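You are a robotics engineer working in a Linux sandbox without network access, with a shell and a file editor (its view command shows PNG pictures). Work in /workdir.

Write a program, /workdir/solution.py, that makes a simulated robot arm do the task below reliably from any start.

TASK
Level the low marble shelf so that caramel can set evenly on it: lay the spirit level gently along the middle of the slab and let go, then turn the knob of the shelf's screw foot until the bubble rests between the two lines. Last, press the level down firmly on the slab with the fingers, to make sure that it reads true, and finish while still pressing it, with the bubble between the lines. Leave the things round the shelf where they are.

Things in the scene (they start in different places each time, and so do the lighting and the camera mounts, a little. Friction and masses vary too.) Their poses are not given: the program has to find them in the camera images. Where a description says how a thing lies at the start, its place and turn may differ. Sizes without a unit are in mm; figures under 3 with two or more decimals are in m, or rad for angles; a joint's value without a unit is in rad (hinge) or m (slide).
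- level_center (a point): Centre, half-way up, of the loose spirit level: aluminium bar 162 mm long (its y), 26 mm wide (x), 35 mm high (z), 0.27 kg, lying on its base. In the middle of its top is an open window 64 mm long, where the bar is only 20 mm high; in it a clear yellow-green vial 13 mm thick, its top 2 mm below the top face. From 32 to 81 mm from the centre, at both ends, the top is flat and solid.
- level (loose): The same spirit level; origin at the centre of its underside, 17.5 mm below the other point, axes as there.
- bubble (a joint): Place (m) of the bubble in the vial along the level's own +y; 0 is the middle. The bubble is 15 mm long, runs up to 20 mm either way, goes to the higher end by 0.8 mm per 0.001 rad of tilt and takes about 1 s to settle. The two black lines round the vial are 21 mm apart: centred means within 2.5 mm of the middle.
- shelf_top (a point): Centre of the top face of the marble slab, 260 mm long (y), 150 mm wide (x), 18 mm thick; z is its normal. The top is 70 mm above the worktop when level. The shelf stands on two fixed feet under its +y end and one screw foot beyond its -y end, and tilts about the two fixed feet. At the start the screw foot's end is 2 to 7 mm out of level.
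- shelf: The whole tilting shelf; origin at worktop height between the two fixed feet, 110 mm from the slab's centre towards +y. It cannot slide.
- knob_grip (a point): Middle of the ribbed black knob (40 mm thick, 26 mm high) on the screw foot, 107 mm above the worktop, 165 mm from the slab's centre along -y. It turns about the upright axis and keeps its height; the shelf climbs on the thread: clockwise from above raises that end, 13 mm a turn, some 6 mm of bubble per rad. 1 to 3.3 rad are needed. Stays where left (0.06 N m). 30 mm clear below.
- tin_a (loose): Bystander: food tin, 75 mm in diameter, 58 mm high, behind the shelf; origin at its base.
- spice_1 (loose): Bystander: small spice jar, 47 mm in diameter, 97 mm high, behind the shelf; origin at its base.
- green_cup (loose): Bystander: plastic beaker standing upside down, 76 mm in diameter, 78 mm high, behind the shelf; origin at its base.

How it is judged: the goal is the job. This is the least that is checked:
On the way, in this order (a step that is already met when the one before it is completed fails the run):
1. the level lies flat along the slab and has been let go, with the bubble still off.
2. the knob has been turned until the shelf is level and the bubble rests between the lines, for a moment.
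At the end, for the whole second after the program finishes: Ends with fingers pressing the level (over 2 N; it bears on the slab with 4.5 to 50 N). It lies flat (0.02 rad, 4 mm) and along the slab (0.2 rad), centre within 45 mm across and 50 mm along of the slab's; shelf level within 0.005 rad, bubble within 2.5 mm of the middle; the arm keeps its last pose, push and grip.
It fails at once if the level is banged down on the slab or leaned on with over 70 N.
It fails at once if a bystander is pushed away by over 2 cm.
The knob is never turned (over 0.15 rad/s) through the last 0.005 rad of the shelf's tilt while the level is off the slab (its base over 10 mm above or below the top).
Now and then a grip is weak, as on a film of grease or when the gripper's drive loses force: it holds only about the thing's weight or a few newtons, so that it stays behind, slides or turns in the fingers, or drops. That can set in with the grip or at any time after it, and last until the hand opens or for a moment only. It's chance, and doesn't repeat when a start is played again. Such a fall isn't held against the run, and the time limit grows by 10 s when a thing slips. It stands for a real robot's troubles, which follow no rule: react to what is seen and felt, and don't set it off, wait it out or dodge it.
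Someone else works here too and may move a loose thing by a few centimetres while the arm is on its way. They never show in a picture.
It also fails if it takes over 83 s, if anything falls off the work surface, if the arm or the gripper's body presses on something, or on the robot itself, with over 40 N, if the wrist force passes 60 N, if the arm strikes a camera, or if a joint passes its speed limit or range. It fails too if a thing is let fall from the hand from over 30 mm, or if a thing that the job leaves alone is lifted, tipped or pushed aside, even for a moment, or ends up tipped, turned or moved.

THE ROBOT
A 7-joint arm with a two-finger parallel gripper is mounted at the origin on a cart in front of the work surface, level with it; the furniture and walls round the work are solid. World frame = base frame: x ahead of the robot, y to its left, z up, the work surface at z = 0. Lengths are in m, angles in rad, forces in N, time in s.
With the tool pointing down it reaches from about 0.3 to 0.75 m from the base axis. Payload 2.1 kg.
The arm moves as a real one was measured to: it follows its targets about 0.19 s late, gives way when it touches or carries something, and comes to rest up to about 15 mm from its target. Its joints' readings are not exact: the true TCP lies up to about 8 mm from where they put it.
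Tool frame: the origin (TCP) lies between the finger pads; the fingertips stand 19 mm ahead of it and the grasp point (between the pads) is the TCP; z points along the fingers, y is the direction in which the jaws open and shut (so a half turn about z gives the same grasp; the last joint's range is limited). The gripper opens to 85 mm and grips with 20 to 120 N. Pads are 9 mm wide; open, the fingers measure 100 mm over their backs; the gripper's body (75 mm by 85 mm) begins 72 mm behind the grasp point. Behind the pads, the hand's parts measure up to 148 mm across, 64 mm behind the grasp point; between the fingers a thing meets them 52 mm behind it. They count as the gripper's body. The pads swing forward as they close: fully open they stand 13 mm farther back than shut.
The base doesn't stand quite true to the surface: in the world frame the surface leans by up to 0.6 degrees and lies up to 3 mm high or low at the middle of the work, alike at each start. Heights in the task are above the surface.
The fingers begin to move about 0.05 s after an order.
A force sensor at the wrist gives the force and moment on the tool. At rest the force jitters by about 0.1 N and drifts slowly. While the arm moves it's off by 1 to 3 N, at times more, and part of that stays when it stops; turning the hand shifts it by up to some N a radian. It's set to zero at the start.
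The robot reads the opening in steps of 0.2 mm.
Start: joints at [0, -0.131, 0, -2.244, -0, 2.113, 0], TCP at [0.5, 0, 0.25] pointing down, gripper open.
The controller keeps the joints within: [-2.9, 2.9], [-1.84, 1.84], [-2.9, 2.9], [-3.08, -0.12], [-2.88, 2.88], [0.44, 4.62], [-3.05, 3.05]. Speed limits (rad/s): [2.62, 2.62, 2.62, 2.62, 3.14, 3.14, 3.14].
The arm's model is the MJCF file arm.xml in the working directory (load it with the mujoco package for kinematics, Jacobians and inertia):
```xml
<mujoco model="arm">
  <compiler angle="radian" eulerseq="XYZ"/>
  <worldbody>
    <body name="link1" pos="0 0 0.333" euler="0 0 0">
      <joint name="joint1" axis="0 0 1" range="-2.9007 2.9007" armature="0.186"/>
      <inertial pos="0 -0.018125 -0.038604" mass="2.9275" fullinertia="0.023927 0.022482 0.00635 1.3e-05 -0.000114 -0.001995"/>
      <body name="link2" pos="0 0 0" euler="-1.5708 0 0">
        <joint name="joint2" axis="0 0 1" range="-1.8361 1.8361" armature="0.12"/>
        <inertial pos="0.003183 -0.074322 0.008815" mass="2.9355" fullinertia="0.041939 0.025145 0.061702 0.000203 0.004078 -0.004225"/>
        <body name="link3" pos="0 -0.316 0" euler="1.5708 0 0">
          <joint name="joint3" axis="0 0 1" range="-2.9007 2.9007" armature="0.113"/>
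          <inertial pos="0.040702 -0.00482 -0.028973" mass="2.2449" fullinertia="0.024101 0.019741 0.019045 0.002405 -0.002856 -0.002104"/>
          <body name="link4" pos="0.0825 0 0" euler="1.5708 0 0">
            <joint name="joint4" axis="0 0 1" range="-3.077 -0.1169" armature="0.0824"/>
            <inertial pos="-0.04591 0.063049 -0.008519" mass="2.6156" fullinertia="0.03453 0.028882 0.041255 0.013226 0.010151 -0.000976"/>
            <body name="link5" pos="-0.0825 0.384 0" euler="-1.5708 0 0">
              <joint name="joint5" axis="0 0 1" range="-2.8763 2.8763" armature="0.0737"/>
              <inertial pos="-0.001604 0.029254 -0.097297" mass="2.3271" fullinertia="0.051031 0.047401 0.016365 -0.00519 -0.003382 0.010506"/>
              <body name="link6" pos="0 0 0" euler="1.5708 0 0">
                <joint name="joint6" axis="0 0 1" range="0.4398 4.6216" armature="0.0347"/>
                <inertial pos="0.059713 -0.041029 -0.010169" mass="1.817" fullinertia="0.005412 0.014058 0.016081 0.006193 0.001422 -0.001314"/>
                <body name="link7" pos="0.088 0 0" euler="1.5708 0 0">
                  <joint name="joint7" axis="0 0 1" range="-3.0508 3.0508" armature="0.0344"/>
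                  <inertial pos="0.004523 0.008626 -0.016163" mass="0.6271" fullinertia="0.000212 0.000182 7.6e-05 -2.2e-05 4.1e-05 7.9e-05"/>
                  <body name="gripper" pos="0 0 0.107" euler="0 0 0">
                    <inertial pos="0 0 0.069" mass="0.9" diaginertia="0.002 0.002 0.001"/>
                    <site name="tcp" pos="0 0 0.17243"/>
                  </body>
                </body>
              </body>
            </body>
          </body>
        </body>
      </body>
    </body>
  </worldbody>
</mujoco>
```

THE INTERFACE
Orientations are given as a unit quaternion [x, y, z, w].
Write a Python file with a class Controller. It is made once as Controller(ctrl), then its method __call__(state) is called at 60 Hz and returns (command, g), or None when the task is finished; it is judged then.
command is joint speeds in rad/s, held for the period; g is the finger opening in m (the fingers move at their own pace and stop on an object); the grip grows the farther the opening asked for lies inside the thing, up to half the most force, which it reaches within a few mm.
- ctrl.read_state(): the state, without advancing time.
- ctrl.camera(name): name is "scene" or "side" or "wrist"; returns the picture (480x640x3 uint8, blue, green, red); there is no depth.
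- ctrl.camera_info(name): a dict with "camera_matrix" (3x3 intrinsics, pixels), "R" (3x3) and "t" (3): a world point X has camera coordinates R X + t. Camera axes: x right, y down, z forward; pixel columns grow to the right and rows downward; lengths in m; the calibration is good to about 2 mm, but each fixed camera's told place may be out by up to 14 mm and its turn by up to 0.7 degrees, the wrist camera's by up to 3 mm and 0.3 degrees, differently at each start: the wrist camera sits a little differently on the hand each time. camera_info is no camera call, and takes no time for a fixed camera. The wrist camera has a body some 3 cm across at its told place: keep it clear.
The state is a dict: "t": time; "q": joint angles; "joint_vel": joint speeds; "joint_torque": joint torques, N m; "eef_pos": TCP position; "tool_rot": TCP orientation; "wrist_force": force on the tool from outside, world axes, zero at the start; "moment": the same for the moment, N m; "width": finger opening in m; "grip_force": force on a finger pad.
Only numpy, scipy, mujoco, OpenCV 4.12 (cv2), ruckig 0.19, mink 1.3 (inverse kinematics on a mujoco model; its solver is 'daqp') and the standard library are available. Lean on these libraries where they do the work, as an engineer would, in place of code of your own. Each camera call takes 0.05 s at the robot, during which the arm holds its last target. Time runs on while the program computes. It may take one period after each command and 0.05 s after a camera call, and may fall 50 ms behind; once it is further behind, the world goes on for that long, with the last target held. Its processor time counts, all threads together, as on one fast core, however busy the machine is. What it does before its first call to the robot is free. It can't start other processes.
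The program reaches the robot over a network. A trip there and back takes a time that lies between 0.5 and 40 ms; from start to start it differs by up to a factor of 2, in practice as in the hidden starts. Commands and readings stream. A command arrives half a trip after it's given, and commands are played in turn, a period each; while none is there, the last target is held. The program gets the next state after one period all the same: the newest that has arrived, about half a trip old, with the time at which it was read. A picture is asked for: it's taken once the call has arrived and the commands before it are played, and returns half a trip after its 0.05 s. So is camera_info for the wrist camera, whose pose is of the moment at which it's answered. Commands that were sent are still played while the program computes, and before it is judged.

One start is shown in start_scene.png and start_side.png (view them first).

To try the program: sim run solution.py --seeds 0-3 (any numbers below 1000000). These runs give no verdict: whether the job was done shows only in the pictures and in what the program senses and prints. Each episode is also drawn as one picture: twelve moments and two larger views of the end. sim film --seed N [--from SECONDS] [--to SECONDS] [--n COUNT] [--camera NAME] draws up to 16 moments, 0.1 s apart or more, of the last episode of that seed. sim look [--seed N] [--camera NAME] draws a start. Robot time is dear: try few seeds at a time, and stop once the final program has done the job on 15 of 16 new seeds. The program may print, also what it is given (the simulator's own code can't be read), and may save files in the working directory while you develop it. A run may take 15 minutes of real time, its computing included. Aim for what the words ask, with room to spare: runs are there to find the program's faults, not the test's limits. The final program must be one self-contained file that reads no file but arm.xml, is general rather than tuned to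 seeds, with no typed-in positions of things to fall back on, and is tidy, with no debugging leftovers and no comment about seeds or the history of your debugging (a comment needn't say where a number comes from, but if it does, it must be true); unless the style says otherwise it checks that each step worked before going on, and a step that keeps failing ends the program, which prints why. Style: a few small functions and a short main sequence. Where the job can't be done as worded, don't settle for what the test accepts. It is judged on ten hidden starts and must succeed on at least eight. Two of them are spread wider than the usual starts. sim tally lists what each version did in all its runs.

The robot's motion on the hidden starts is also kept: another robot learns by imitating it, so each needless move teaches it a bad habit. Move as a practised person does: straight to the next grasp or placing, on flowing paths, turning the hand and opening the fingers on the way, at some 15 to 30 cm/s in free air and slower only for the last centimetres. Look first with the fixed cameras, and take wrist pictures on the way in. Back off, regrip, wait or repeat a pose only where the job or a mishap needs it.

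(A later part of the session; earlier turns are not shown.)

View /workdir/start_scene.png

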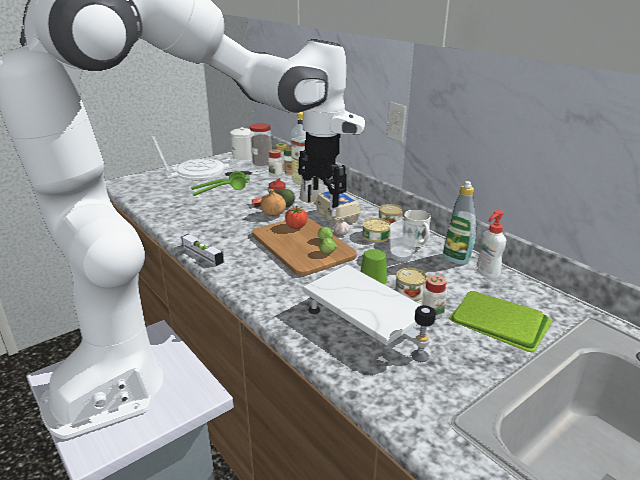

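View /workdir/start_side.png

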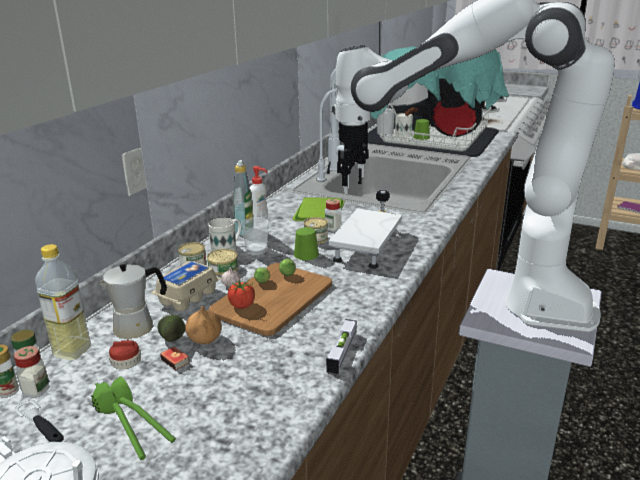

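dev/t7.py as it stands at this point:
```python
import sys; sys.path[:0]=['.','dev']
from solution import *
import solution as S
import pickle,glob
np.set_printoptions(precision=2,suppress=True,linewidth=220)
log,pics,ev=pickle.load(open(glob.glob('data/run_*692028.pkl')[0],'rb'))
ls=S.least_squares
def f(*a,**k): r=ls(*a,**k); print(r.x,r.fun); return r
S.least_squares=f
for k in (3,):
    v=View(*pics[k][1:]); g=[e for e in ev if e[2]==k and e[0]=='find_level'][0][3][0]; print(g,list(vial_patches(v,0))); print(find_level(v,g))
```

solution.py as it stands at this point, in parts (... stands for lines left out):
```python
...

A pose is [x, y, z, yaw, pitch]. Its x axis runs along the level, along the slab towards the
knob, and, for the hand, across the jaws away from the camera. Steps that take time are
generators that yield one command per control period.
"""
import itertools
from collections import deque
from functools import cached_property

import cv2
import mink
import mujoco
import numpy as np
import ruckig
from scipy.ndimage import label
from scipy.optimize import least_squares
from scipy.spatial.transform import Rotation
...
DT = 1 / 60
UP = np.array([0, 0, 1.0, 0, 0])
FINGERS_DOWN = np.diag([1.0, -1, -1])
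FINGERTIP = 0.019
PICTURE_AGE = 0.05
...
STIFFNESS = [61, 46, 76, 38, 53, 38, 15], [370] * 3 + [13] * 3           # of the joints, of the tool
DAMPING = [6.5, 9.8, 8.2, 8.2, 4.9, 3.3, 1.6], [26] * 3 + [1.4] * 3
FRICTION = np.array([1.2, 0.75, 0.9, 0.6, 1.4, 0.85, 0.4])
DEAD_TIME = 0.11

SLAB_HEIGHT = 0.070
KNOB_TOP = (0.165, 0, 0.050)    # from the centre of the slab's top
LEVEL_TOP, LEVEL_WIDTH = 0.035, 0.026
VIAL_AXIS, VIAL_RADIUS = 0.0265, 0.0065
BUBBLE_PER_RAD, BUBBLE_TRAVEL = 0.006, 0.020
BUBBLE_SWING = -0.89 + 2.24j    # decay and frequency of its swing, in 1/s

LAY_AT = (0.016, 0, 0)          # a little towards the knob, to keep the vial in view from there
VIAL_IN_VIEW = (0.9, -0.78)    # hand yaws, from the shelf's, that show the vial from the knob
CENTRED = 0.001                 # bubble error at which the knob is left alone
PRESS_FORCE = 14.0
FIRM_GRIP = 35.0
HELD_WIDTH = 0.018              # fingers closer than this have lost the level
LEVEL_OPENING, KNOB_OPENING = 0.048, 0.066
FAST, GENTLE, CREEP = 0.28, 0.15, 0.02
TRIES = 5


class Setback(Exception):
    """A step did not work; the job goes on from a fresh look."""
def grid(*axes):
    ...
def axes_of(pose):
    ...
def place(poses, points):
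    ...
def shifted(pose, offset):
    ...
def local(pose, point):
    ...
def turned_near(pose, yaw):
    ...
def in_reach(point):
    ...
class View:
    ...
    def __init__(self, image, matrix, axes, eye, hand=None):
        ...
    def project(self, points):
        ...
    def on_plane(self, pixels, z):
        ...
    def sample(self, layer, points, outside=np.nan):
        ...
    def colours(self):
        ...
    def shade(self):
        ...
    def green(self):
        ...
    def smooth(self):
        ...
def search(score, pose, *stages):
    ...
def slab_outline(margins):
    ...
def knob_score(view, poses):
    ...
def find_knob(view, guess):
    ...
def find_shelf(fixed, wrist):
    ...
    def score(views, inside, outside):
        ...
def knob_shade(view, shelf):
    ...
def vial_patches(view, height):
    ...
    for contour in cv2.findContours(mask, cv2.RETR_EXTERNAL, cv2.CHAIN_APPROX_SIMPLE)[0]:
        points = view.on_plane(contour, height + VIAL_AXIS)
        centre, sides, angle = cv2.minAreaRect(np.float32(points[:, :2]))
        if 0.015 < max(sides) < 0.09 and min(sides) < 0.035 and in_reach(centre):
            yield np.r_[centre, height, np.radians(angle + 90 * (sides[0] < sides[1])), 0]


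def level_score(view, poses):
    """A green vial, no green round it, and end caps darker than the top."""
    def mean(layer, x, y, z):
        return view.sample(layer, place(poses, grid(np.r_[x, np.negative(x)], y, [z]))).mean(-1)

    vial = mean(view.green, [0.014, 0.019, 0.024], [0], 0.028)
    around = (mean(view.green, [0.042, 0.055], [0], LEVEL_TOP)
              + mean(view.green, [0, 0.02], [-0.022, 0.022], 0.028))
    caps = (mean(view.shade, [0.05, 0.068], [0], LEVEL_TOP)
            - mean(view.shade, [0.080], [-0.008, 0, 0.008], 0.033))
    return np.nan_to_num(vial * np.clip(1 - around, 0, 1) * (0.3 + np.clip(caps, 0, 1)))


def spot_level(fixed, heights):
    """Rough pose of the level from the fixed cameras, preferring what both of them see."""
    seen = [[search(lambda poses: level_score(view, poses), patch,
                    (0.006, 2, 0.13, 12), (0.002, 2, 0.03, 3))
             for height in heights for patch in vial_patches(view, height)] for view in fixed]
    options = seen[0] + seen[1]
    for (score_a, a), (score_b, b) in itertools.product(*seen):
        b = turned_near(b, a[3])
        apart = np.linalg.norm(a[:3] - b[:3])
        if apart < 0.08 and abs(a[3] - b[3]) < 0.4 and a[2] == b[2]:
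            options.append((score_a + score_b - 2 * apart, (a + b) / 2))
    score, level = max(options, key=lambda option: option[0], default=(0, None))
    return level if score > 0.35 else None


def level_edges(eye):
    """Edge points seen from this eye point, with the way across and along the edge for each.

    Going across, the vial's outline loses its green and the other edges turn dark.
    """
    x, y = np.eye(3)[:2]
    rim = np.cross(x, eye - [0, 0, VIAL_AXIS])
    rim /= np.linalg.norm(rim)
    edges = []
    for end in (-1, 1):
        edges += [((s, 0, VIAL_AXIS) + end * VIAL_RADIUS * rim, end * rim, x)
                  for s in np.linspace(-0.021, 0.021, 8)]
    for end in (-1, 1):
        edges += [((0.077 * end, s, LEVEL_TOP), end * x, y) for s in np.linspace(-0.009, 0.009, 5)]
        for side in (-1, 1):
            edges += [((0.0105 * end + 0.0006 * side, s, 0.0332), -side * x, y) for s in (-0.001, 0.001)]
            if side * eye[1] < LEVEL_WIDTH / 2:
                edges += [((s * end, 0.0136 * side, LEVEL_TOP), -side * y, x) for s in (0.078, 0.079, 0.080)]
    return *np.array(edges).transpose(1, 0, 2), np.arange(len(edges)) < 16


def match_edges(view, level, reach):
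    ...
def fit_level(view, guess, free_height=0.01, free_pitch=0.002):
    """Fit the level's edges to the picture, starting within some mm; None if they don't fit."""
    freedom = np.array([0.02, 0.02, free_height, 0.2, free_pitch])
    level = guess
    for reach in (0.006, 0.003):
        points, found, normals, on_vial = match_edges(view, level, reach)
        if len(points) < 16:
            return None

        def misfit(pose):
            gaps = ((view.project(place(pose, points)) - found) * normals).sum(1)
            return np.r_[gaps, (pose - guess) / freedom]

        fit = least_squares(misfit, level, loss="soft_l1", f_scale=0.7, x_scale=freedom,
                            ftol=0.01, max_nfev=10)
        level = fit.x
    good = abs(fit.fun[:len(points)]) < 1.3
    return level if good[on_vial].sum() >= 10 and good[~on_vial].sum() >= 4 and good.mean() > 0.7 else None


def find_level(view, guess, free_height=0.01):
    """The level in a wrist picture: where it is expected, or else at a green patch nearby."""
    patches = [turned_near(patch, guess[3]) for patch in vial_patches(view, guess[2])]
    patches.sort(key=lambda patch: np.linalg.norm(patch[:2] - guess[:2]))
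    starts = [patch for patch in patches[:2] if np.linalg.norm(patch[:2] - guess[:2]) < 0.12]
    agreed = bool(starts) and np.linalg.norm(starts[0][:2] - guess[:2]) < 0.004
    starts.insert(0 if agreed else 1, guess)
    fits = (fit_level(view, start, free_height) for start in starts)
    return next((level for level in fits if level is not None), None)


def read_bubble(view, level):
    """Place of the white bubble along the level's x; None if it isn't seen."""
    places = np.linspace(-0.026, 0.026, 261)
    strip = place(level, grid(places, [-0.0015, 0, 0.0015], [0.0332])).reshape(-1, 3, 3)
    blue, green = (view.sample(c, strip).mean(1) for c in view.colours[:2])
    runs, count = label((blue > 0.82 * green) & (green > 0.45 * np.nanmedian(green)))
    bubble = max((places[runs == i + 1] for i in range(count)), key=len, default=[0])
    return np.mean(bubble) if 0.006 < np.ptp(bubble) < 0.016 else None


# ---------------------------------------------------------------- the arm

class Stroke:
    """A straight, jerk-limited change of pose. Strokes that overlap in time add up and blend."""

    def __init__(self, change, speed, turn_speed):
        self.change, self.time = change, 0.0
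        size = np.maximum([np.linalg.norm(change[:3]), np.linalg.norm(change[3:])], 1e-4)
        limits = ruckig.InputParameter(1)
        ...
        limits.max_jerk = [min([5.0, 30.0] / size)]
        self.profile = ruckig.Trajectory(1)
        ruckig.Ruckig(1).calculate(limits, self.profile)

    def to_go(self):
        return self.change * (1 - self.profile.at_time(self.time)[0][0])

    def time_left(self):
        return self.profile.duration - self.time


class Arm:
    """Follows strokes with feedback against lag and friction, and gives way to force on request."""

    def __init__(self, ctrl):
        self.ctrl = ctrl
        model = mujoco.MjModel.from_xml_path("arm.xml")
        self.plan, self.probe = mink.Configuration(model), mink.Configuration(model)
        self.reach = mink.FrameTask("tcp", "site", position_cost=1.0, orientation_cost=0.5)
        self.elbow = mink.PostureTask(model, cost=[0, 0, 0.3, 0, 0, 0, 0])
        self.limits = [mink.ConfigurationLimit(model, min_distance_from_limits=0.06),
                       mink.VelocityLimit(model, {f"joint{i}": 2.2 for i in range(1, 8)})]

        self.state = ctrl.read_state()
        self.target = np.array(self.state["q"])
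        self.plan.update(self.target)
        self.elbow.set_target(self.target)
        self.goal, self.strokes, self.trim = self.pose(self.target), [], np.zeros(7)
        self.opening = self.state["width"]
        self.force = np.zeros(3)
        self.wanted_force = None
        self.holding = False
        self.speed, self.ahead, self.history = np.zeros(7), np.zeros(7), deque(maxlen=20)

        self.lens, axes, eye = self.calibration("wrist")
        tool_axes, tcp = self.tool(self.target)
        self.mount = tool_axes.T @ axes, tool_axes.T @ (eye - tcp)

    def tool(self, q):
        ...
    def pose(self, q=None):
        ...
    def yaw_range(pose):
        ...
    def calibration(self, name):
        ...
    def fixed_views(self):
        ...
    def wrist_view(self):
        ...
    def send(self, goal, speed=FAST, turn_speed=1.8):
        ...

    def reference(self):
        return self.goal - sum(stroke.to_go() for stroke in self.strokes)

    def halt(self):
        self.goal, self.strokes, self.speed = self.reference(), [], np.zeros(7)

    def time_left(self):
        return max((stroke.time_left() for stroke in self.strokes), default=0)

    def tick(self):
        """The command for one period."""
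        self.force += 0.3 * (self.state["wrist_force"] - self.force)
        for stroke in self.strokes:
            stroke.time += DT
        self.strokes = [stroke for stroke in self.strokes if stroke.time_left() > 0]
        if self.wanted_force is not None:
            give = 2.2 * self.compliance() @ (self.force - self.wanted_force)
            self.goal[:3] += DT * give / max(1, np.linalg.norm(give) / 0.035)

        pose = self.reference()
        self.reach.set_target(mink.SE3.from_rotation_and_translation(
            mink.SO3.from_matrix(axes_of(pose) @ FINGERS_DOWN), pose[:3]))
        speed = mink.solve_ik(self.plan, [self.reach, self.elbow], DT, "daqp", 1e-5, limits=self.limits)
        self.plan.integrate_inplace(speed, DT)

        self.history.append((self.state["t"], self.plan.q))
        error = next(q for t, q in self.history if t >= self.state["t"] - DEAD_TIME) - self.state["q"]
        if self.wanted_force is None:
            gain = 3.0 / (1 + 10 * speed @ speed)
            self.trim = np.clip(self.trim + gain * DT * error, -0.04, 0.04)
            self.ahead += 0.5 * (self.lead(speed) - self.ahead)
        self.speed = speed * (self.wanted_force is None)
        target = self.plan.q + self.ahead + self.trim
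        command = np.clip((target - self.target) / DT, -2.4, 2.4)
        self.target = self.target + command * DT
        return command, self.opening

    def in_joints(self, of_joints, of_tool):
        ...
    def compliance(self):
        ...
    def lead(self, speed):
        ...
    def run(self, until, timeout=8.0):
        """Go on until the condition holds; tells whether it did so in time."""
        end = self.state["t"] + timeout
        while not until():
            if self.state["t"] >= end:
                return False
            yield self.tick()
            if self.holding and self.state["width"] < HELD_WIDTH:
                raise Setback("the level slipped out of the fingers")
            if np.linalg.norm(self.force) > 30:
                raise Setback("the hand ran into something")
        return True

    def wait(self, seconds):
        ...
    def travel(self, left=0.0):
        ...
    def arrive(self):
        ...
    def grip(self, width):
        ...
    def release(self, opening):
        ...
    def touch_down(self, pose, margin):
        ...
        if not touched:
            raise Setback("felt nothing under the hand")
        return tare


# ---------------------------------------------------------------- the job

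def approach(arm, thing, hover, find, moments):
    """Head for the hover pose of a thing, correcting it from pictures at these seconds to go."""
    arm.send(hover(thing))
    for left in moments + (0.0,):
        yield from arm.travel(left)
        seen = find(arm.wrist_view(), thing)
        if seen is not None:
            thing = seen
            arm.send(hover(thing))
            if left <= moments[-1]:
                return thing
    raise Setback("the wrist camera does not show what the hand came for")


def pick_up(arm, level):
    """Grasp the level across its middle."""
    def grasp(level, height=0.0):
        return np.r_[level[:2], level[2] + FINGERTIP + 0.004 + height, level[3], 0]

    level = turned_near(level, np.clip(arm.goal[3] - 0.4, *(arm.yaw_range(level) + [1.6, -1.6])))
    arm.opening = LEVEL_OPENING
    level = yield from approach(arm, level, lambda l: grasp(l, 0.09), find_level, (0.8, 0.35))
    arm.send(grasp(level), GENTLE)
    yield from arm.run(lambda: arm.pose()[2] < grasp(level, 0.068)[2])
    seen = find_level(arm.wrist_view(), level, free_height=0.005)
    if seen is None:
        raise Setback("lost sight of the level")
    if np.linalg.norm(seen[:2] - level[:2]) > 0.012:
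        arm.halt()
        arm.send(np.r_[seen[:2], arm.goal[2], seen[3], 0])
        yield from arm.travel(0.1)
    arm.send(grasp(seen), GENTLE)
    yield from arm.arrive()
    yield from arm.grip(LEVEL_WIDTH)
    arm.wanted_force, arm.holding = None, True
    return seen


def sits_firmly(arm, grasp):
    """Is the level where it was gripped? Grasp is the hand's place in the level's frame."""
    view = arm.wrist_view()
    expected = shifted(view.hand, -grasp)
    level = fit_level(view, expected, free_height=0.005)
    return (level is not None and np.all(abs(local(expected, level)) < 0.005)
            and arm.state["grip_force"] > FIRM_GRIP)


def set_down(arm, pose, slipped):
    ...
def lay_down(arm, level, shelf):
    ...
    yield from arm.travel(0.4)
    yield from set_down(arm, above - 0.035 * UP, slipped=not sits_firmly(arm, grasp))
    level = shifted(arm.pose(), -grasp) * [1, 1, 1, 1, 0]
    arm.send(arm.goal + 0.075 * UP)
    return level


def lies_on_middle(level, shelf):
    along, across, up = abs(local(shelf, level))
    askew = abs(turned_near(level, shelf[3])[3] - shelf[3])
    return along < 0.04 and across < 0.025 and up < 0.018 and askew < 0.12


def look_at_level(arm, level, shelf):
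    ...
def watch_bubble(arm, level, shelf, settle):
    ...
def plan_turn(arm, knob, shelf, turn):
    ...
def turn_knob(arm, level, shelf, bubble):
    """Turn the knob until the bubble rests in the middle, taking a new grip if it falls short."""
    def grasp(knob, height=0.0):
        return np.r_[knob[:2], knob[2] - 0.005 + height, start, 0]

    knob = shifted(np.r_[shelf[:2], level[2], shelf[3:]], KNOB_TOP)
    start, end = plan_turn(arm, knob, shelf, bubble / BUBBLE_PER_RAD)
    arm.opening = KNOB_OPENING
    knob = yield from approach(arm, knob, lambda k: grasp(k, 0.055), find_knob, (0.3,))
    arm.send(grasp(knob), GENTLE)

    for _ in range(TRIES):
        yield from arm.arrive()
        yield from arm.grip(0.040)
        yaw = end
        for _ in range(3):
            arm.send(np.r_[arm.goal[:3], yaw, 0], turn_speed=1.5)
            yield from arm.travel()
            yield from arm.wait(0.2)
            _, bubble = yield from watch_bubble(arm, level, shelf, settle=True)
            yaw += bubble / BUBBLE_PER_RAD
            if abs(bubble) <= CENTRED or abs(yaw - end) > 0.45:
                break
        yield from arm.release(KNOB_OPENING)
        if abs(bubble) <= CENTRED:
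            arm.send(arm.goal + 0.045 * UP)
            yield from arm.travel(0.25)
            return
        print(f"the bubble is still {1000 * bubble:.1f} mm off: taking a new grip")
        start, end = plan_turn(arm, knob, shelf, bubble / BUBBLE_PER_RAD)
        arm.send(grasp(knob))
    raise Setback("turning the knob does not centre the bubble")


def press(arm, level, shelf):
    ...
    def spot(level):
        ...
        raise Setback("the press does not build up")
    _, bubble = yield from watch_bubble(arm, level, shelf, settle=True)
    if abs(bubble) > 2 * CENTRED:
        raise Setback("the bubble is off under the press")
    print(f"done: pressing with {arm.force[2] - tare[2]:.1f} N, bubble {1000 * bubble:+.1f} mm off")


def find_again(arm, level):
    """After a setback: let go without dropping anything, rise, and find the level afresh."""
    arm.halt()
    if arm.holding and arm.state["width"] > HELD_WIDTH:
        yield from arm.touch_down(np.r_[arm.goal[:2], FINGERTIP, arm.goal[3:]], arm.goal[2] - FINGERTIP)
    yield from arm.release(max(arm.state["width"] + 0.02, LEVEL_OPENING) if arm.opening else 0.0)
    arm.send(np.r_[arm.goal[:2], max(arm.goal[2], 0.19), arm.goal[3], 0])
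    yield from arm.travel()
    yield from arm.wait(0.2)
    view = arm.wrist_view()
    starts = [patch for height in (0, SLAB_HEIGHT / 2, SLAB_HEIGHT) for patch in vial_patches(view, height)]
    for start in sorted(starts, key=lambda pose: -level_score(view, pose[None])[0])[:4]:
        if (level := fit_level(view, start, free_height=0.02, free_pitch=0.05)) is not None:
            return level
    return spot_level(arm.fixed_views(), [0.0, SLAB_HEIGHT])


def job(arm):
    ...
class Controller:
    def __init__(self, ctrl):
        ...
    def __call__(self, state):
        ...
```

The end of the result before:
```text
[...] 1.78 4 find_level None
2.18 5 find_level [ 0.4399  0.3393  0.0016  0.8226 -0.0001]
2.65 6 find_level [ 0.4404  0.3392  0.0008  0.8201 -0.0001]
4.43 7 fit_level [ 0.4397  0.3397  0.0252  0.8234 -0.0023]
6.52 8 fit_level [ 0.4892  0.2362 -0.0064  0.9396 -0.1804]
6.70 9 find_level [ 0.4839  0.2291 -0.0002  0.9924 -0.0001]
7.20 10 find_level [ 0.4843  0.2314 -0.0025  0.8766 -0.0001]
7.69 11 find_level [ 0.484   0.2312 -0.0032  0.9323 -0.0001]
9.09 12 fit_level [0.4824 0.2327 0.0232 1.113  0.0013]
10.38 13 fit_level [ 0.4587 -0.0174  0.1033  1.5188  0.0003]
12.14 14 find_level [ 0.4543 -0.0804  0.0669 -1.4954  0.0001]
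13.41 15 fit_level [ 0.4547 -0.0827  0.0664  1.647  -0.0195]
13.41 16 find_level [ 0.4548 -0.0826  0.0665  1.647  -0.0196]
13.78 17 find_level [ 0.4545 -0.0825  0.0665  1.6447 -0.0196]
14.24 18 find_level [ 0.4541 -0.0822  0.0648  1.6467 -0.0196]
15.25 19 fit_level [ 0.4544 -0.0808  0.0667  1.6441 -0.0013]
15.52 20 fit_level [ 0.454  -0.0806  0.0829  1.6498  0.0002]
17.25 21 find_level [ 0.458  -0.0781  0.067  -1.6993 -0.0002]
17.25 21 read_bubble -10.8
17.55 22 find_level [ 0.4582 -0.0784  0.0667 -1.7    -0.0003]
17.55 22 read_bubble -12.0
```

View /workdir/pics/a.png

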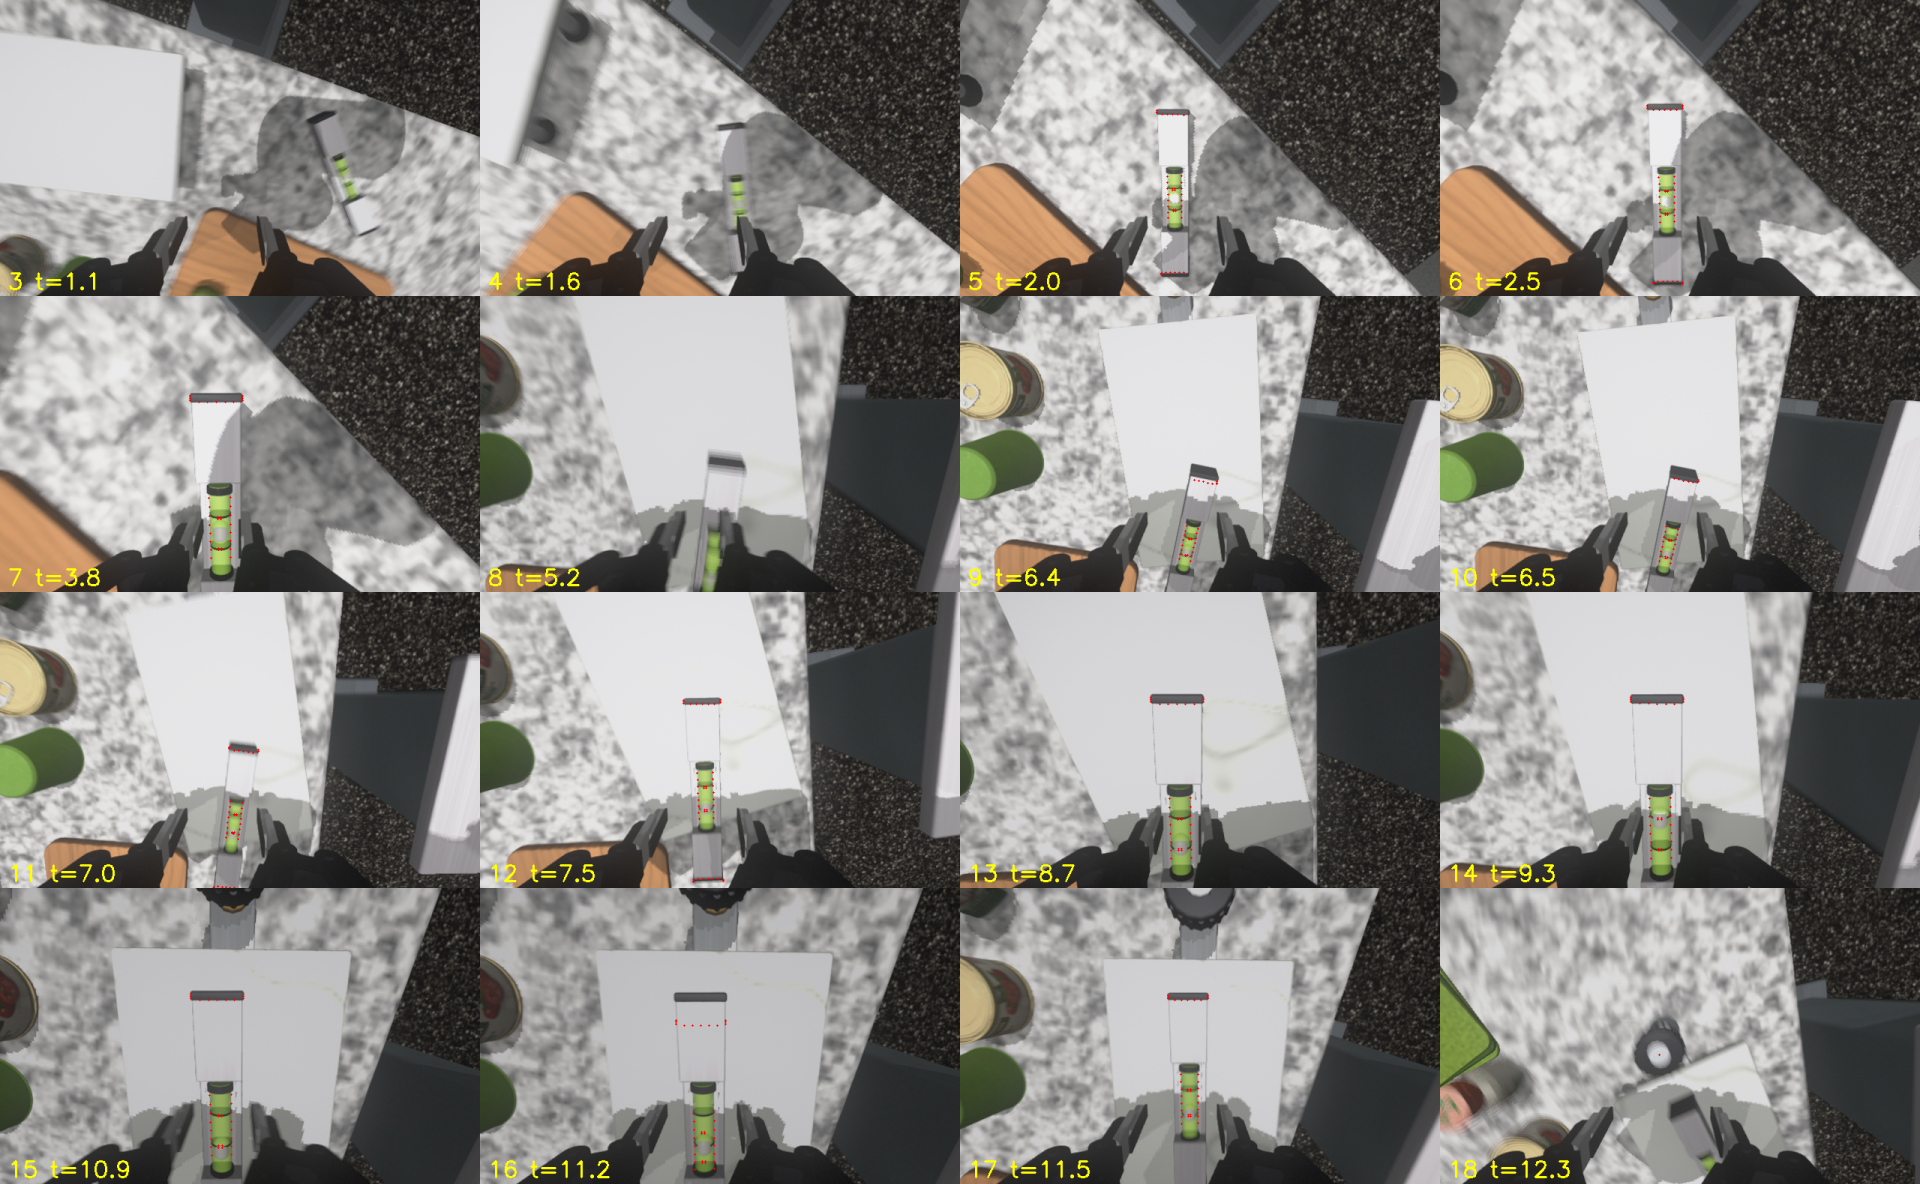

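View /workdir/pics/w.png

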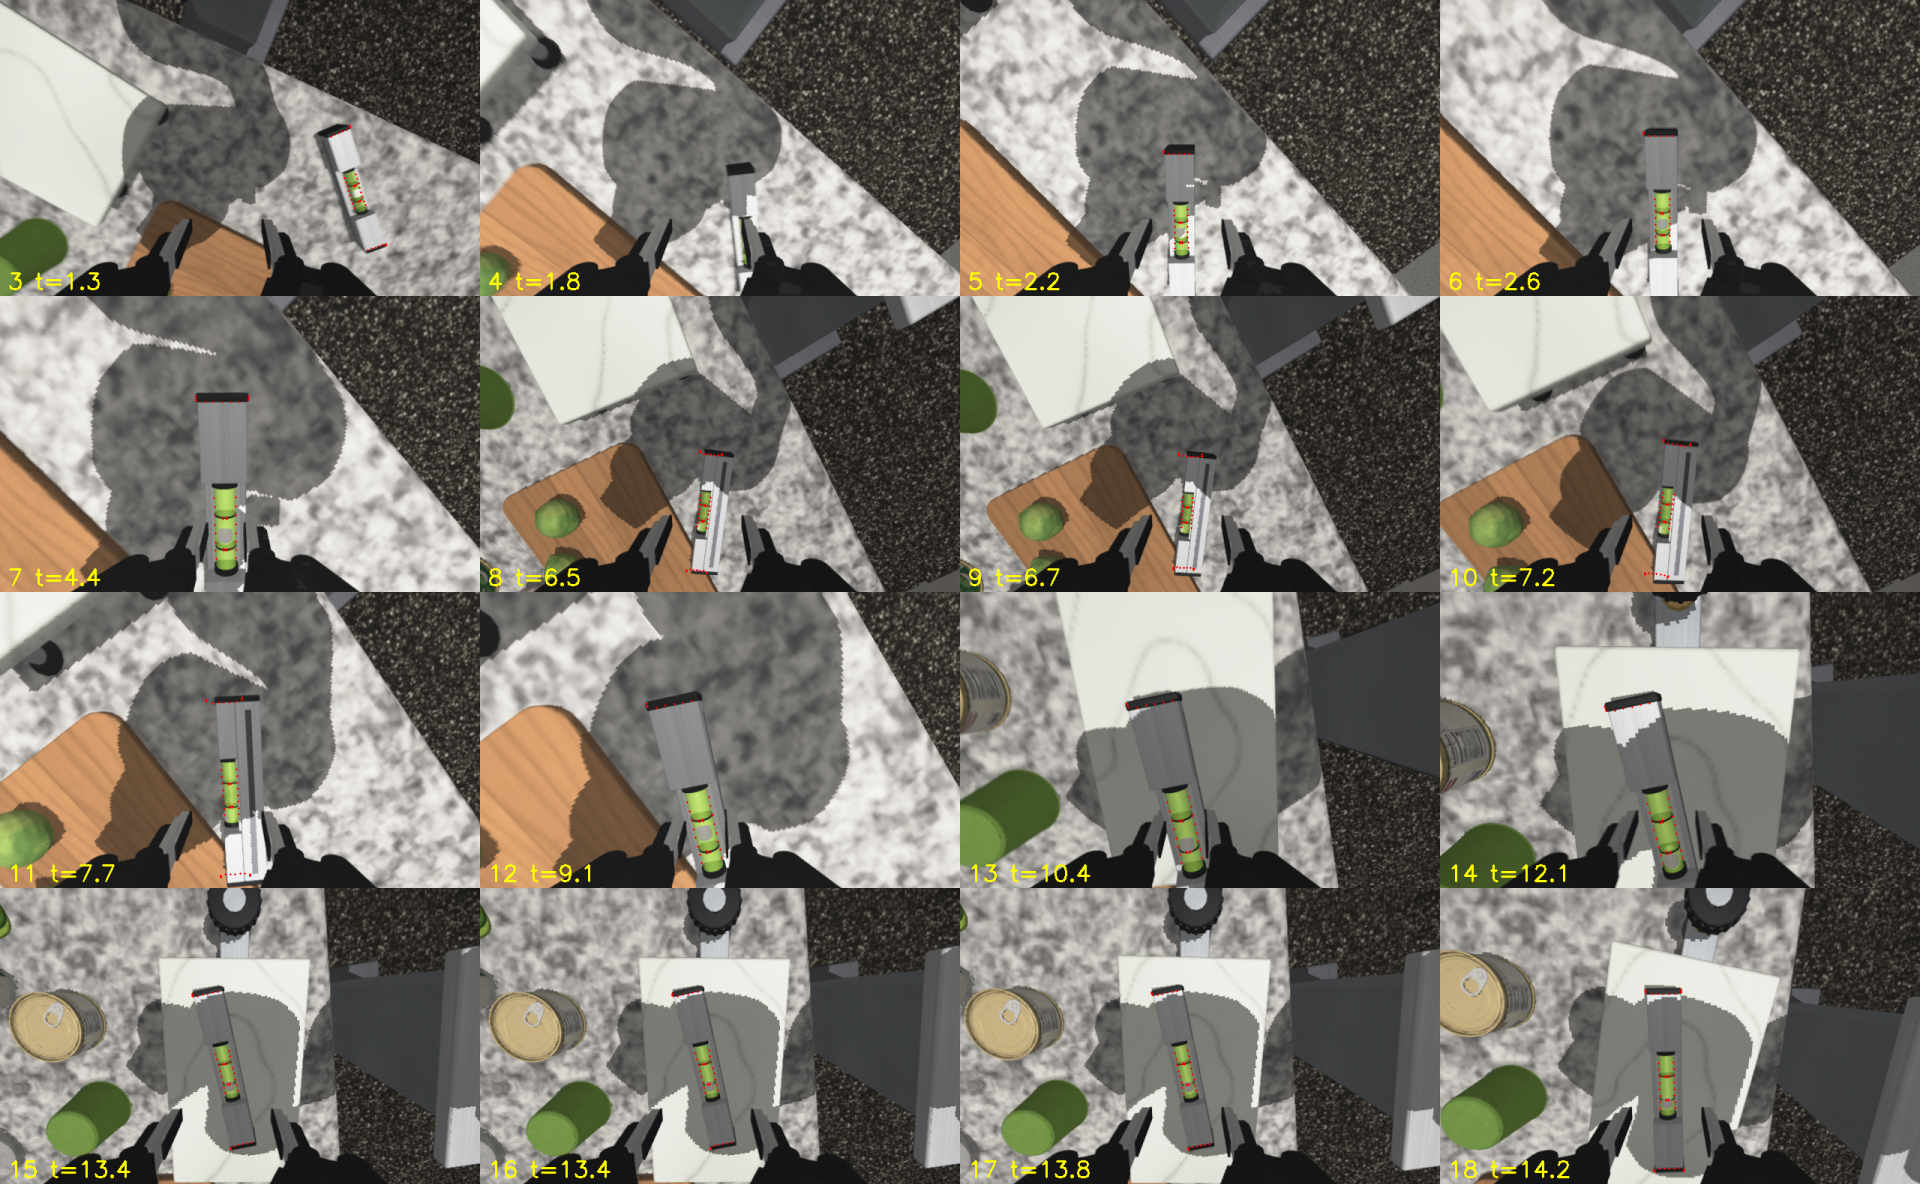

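```bash
cd /workdir; python - <<'E'
s=open('solution.py').read()
def R(a,b,n=1):
    global s
    assert a in s,a
    s=s.replace(a,b)
def between(a,b,new):
    global s
    i=s.index(a); j=s.index(b,i); s=s[:i]+new+s[j:]
between("def level_score","def spot_level",'''def level_score(view, poses):
    """A green vial, no green round it, and end caps darker than the top."""
    def mean(layer, x, y, z, outside=np.nan):
        return view.sample(layer, place(poses, grid(x, y, [z])), outside).mean(-1)

    vial = mean(view.green, [-0.023, -0.019, -0.014, 0.014, 0.019, 0.023], [0], 0.028, 0)
    around = (mean(view.green, [-0.055, -0.042, 0.042, 0.055], [0], LEVEL_TOP, 0)
              + mean(view.green, [-0.02, 0, 0.02], [-0.022, 0.022], 0.028, 0))
    caps = [mean(view.shade, [0.062 * end, 0.072 * end], [0], LEVEL_TOP)
            - mean(view.shade, [0.080 * end], [-0.008, 0, 0.008], 0.033) for end in (-1, 1)]
    return vial * np.clip(1 - around, 0, 1) * (0.3 + np.clip(np.nan_to_num(caps), 0, 1).mean(0))


''')
between("    good = abs(fit.fun","def read_bubble",'''    good = abs(fit.fun[:len(points)]) < 1.3
    on_cap = abs(points[:, 0]) == CAP_EDGE
    return level if good[on_vial].sum() >= 7 and good[on_cap].sum() >= 4 and good.mean() > 0.7 else None


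def rough_levels(view, heights, near=None):
    """The best rough poses, one per green patch, which may be only a part of the vial."""
    options = []
    for patch in itertools.chain(*(vial_patches(view, height) for height in heights)):
        yaws = [patch[3]]
        if near is not None:
            if np.linalg.norm(patch[:2] - near[:2]) > 0.12:
                continue
            yaws = [turned_near(patch, near[3])[3], near[3]]
        poses = np.array([patch + [s * np.cos(yaw), s * np.sin(yaw), 0, yaw - patch[3], 0]
                          for yaw in yaws for s in np.linspace(-0.021, 0.021, 15)])
        scores = level_score(view, poses)
        options.append((scores.max(), poses[scores.argmax()]))
    return sorted(options, key=lambda option: -option[0])[:2 * len(heights)]


def find_level(view, guess, free_height=0.01, rough=False):
    """The level in a wrist picture, at or near the guess; if rough, a blurred one will do."""
    if (level := fit_level(view, guess, free_height)) is not None:
        return level
    for score, start in rough_levels(view, [guess[2]], near=guess):
        if (level := fit_level(view, start, free_height)) is not None:
            return level
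        if rough and score > 0.45:
            return start
    return None


''')
R("0.077 * end","CAP_EDGE * end"); R("VIAL_AXIS, VIAL_RADIUS =","CAP_EDGE = 0.077                # where the level's black end caps begin\nVIAL_AXIS, VIAL_RADIUS =")
R("len(points) < 16","len(points) < 14")
R("""    def time_left(self):
        return max(""","""    def brake(self):
        for self.pace in np.linspace(1, 0, 16 if self.strokes else 0):
            yield self.tick()
        self.halt()
        self.pace = 1.0

    def time_left(self):
        return max(""")
R("stroke.time += DT","stroke.time += self.pace * DT")
R("        self.holding = False\n        self.speed","        self.holding, self.pace = False, 1.0\n        self.speed")
R("""            if np.linalg.norm(self.force) > 30:
""","""            if np.linalg.norm(self.force) > 20 and self.force @ (self.goal - self.reference())[:3] < 0:
                self.halt()
""")
between("def approach","def pick_up",'''def approach(arm, thing, hover, find, moments):
    """Head for the hover pose of a thing, correcting it from pictures at these seconds to go."""
    arm.send(hover(thing))
    found = False
    for left in moments + (0.0,):
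        if left == 0.0 and found:
            break
        yield from arm.travel(left)
        if (seen := find(arm.wrist_view(), thing)) is not None:
            thing, found = seen, True
            arm.send(hover(thing))
    if not found:
        raise Setback("the wrist camera does not show what the hand came for")
    return thing


''')
R("lambda l: grasp(l, 0.09), find_level, (0.8, 0.35))","partial(grasp, height=0.095),\n                                partial(find_level, rough=True), (0.75, 0.3))")
R("lambda k: grasp(k, 0.055)","partial(grasp, height=0.055)")
R("import cached_property","import cached_property, partial")
R("grasp(level, 0.068)[2]","grasp(level, 0.072)[2]")
between("def sits_firmly","def lies_on_middle",'''def check_grasp(arm, grasp):
    """See how the level sits in the fingers; None if it has slipped or the grip feels weak.

    A grasp is the hand's pose in the level's frame.
    """
    view = arm.wrist_view()
    expected = held_level(view.hand, grasp)
    level = fit_level(view, expected, free_height=0.005)
    if level is None or abs(local(expected, level)).max() > 0.005 or arm.state["grip_force"] < FIRM_GRIP:
        return None
    return np.r_[local(level, view.hand)[:2], grasp[2], view.hand[3] - level[3], 0]


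def held_level(hand, grasp):
    return shifted(hand - grasp * [0, 0, 0, 1, 0], -grasp[:3])


def set_down(arm, pose, slipped):
    """Lower the held level until it bears, and let go. One that has slipped is pushed flat first."""
    tare = yield from arm.touch_down(pose, 0.03 if slipped else 0.010)
    if slipped:
        arm.wanted_force = np.array([0, 0, 13.0])
        yield from arm.run(lambda: arm.force[2] > 11, 3.0)
        arm.wanted_force = np.zeros(3)
        yield from arm.run(lambda: arm.force[2] < 2, 2.0)
    else:
        arm.wanted_force = tare + [0, 0, 4]
        yield from arm.wait(0.15)
    yield from arm.release(LEVEL_OPENING)


def way_out(level, shelf):
    """The shift that draws a level out from under the slab's edge, if it has got there."""
    half = np.array([0.13, 0.075]) + 0.022
    centre = local(shelf, level)
    depths = half - [abs(local(shelf, p)[:2]) for p in place(level, grid(np.linspace(-0.081, 0.081, 9), [0], [0]))]
    under = depths[(depths > 0).all(1)]
    if centre[2] > -0.04 or not len(under):
        return np.zeros(5)
    axis = np.argmax(abs(centre[:2]) - half)
    return np.r_[axes_of(shelf)[:, axis] * np.sign(centre[axis]) * under[:, axis].max(), 0, 0]


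def lay_down(arm, level, shelf):
    """Carry the held level to the middle of the slab, set it down gently, let go and rise."""
    origin = arm.goal + way_out(level, shelf)
    grasp = np.r_[local(level, arm.pose()), 0, 0]
    spot = turned_near(shifted(shelf, LAY_AT), origin[3] - 0.5)
    if np.any(origin != arm.goal):
        arm.send(origin + 0.003 * UP, GENTLE)
        yield from arm.travel(0.1)
    arm.send(np.r_[origin[:2], spot[2] + grasp[2] + CLEARANCE, origin[3:]])
    yield from arm.travel(0.45)
    grasp = check_grasp(arm, grasp)
    if grasp is None:
        yield from arm.brake()
        yield from set_down(arm, origin, slipped=True)
        raise Setback("the grip on the level is weak")

    hand = shifted(spot, grasp[:3]) + grasp * [0, 0, 0, 1, 0]
    arm.send(hand + CLEARANCE * UP)
    yield from arm.travel(0.4)
    slipped = check_grasp(arm, grasp) is None
    yield from set_down(arm, hand, slipped)
    arm.send(arm.goal + 0.075 * UP)
    if slipped:
        yield from arm.travel()
    return held_level(arm.pose() if not slipped else hand, grasp) * [1, 1, 1, 1, 0]


''')
R("FIRM_GRIP = 35.0\n","FIRM_GRIP = 35.0\nCLEARANCE = 0.035               # of the carried level over the slab\n")
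between("def find_again","class Controller",'''def find_again(arm):
    """After a setback: let go without dropping anything, rise, and find the level afresh."""
    yield from arm.brake()
    if arm.holding and arm.state["width"] > HELD_WIDTH:
        yield from arm.touch_down(np.r_[arm.goal[:2], FINGERTIP, arm.goal[3:]], arm.goal[2] - FINGERTIP)
    yield from arm.release(max(arm.opening + 0.025, LEVEL_OPENING) if arm.opening else 0.0)
    arm.send(np.r_[arm.goal[:2], max(arm.goal[2], 0.19), arm.goal[3], 0])
    yield from arm.travel()
    yield from arm.wait(0.15)
    view = arm.wrist_view()
    for _, start in rough_levels(view, [0, SLAB_HEIGHT / 2, SLAB_HEIGHT]):
        if (level := fit_level(view, start, free_height=0.02, free_pitch=0.05)) is not None:
            return level
    return spot_level(arm.fixed_views(), [0.0, SLAB_HEIGHT])


def job(arm):
    fixed = arm.fixed_views()
    shelf, level = find_shelf(fixed, arm.wrist_view()), spot_level(fixed, [0.0])
    for attempt in range(TRIES):
        try:
            if attempt:
                level = yield from find_again(arm)
            if shelf is None or level is None:
                print("stopping: cannot find the", "shelf" if shelf is None else "level")
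                return
            if not lies_on_middle(level, shelf):
                level = yield from pick_up(arm, level)
                level = yield from lay_down(arm, level, shelf)
            level, bubble = yield from watch_bubble(arm, level, shelf, settle=False)
            if abs(bubble) > CENTRED:
                yield from turn_knob(arm, level, shelf, bubble)
            yield from press(arm, level, shelf)
            return
        except Setback as why:
            print(f"setback at {arm.state['t']:.1f} s: {why}")
    print("stopping: too many setbacks")


''')
open('solution.py','w').write(s)
E
cat > dev/replay.py <<'E'
import sys; sys.path[:0]=['.','dev']
from solution import *
import pickle,glob,time,os
np.set_printoptions(precision=4,suppress=True,linewidth=220)
def mk(im,i):
    R=np.array(i['R']); return View(im,np.array(i['camera_matrix']),R.T,-R.T@i['t'])
n=0;T=[]
for fn in sorted(glob.glob('data/run_*'),key=os.path.getmtime)[2:]:
    log,pics,ev=pickle.load(open(fn,'rb'))
    L=spot_level([View(*p[1:]) for p in pics[:2]],[0.]); old=[e[4] for e in ev if e[0]=='spot_level'][0]
    if L is None or np.linalg.norm((L-old)[:2])>.01: print(fn,'spot',L,old)
    for name,t,k,a,r in ev:
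        if name!='find_level': continue
        v=View(*pics[k][1:]); t0=time.time(); W=find_level(v,a[0],0.01 if k<5 else 0.003,rough=k<5); T.append(time.time()-t0); n+=1
        if W is None or r is None or np.linalg.norm((W-r)[:2])>0.003: print(fn[-10:-4],k,r,W,[round(float(s),2) for s,_ in rough_levels(v,[a[0][2]],a[0])])
print(n,np.percentile(T,[50,90,100]))
E
OMP_NUM_THREADS=1 python dev/replay.py
```

```text
948887 26 [ 0.5041 -0.2108  0.0592 -1.532  -0.0003] [ 0.5071 -0.2154  0.0667 -1.5251  0.0001] [0.39]
322828 24 None [ 0.4764 -0.1492  0.0663 -1.5901  0.0001] [0.8, 0.04]
692028 3 None [0.404  0.3882 0.     1.125  0.    ] [1.15, 1.1]
692028 4 None None []
082477 4 None [ 0.439   0.3417 -0.0086  0.8373 -0.    ] [0.59]
082477 9 [ 0.4839  0.2291 -0.0002  0.9924 -0.0001] [ 0.4893  0.2363 -0.0055  0.8863 -0.1806] [0.95]
142916 3 None [ 0.4131  0.2531 -0.0021  0.8307 -0.0002] [1.23, 1.05]
142916 4 None [ 0.418   0.257  -0.0019  0.8224 -0.0001] [0.58, 0.46]
142916 16 [ 0.4579 -0.0853  0.065  -1.3366 -0.    ] [ 0.4607 -0.0978  0.0668 -1.337  -0.0003] [0.38]
937896 3 None [0.4104 0.4191 0.     0.9706 0.    ] [1.25, 1.19]
937896 4 None [0.417  0.4183 0.     0.9706 0.    ] [0.8, 0.4]
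412 [0.0228 0.0345 0.0644]
```

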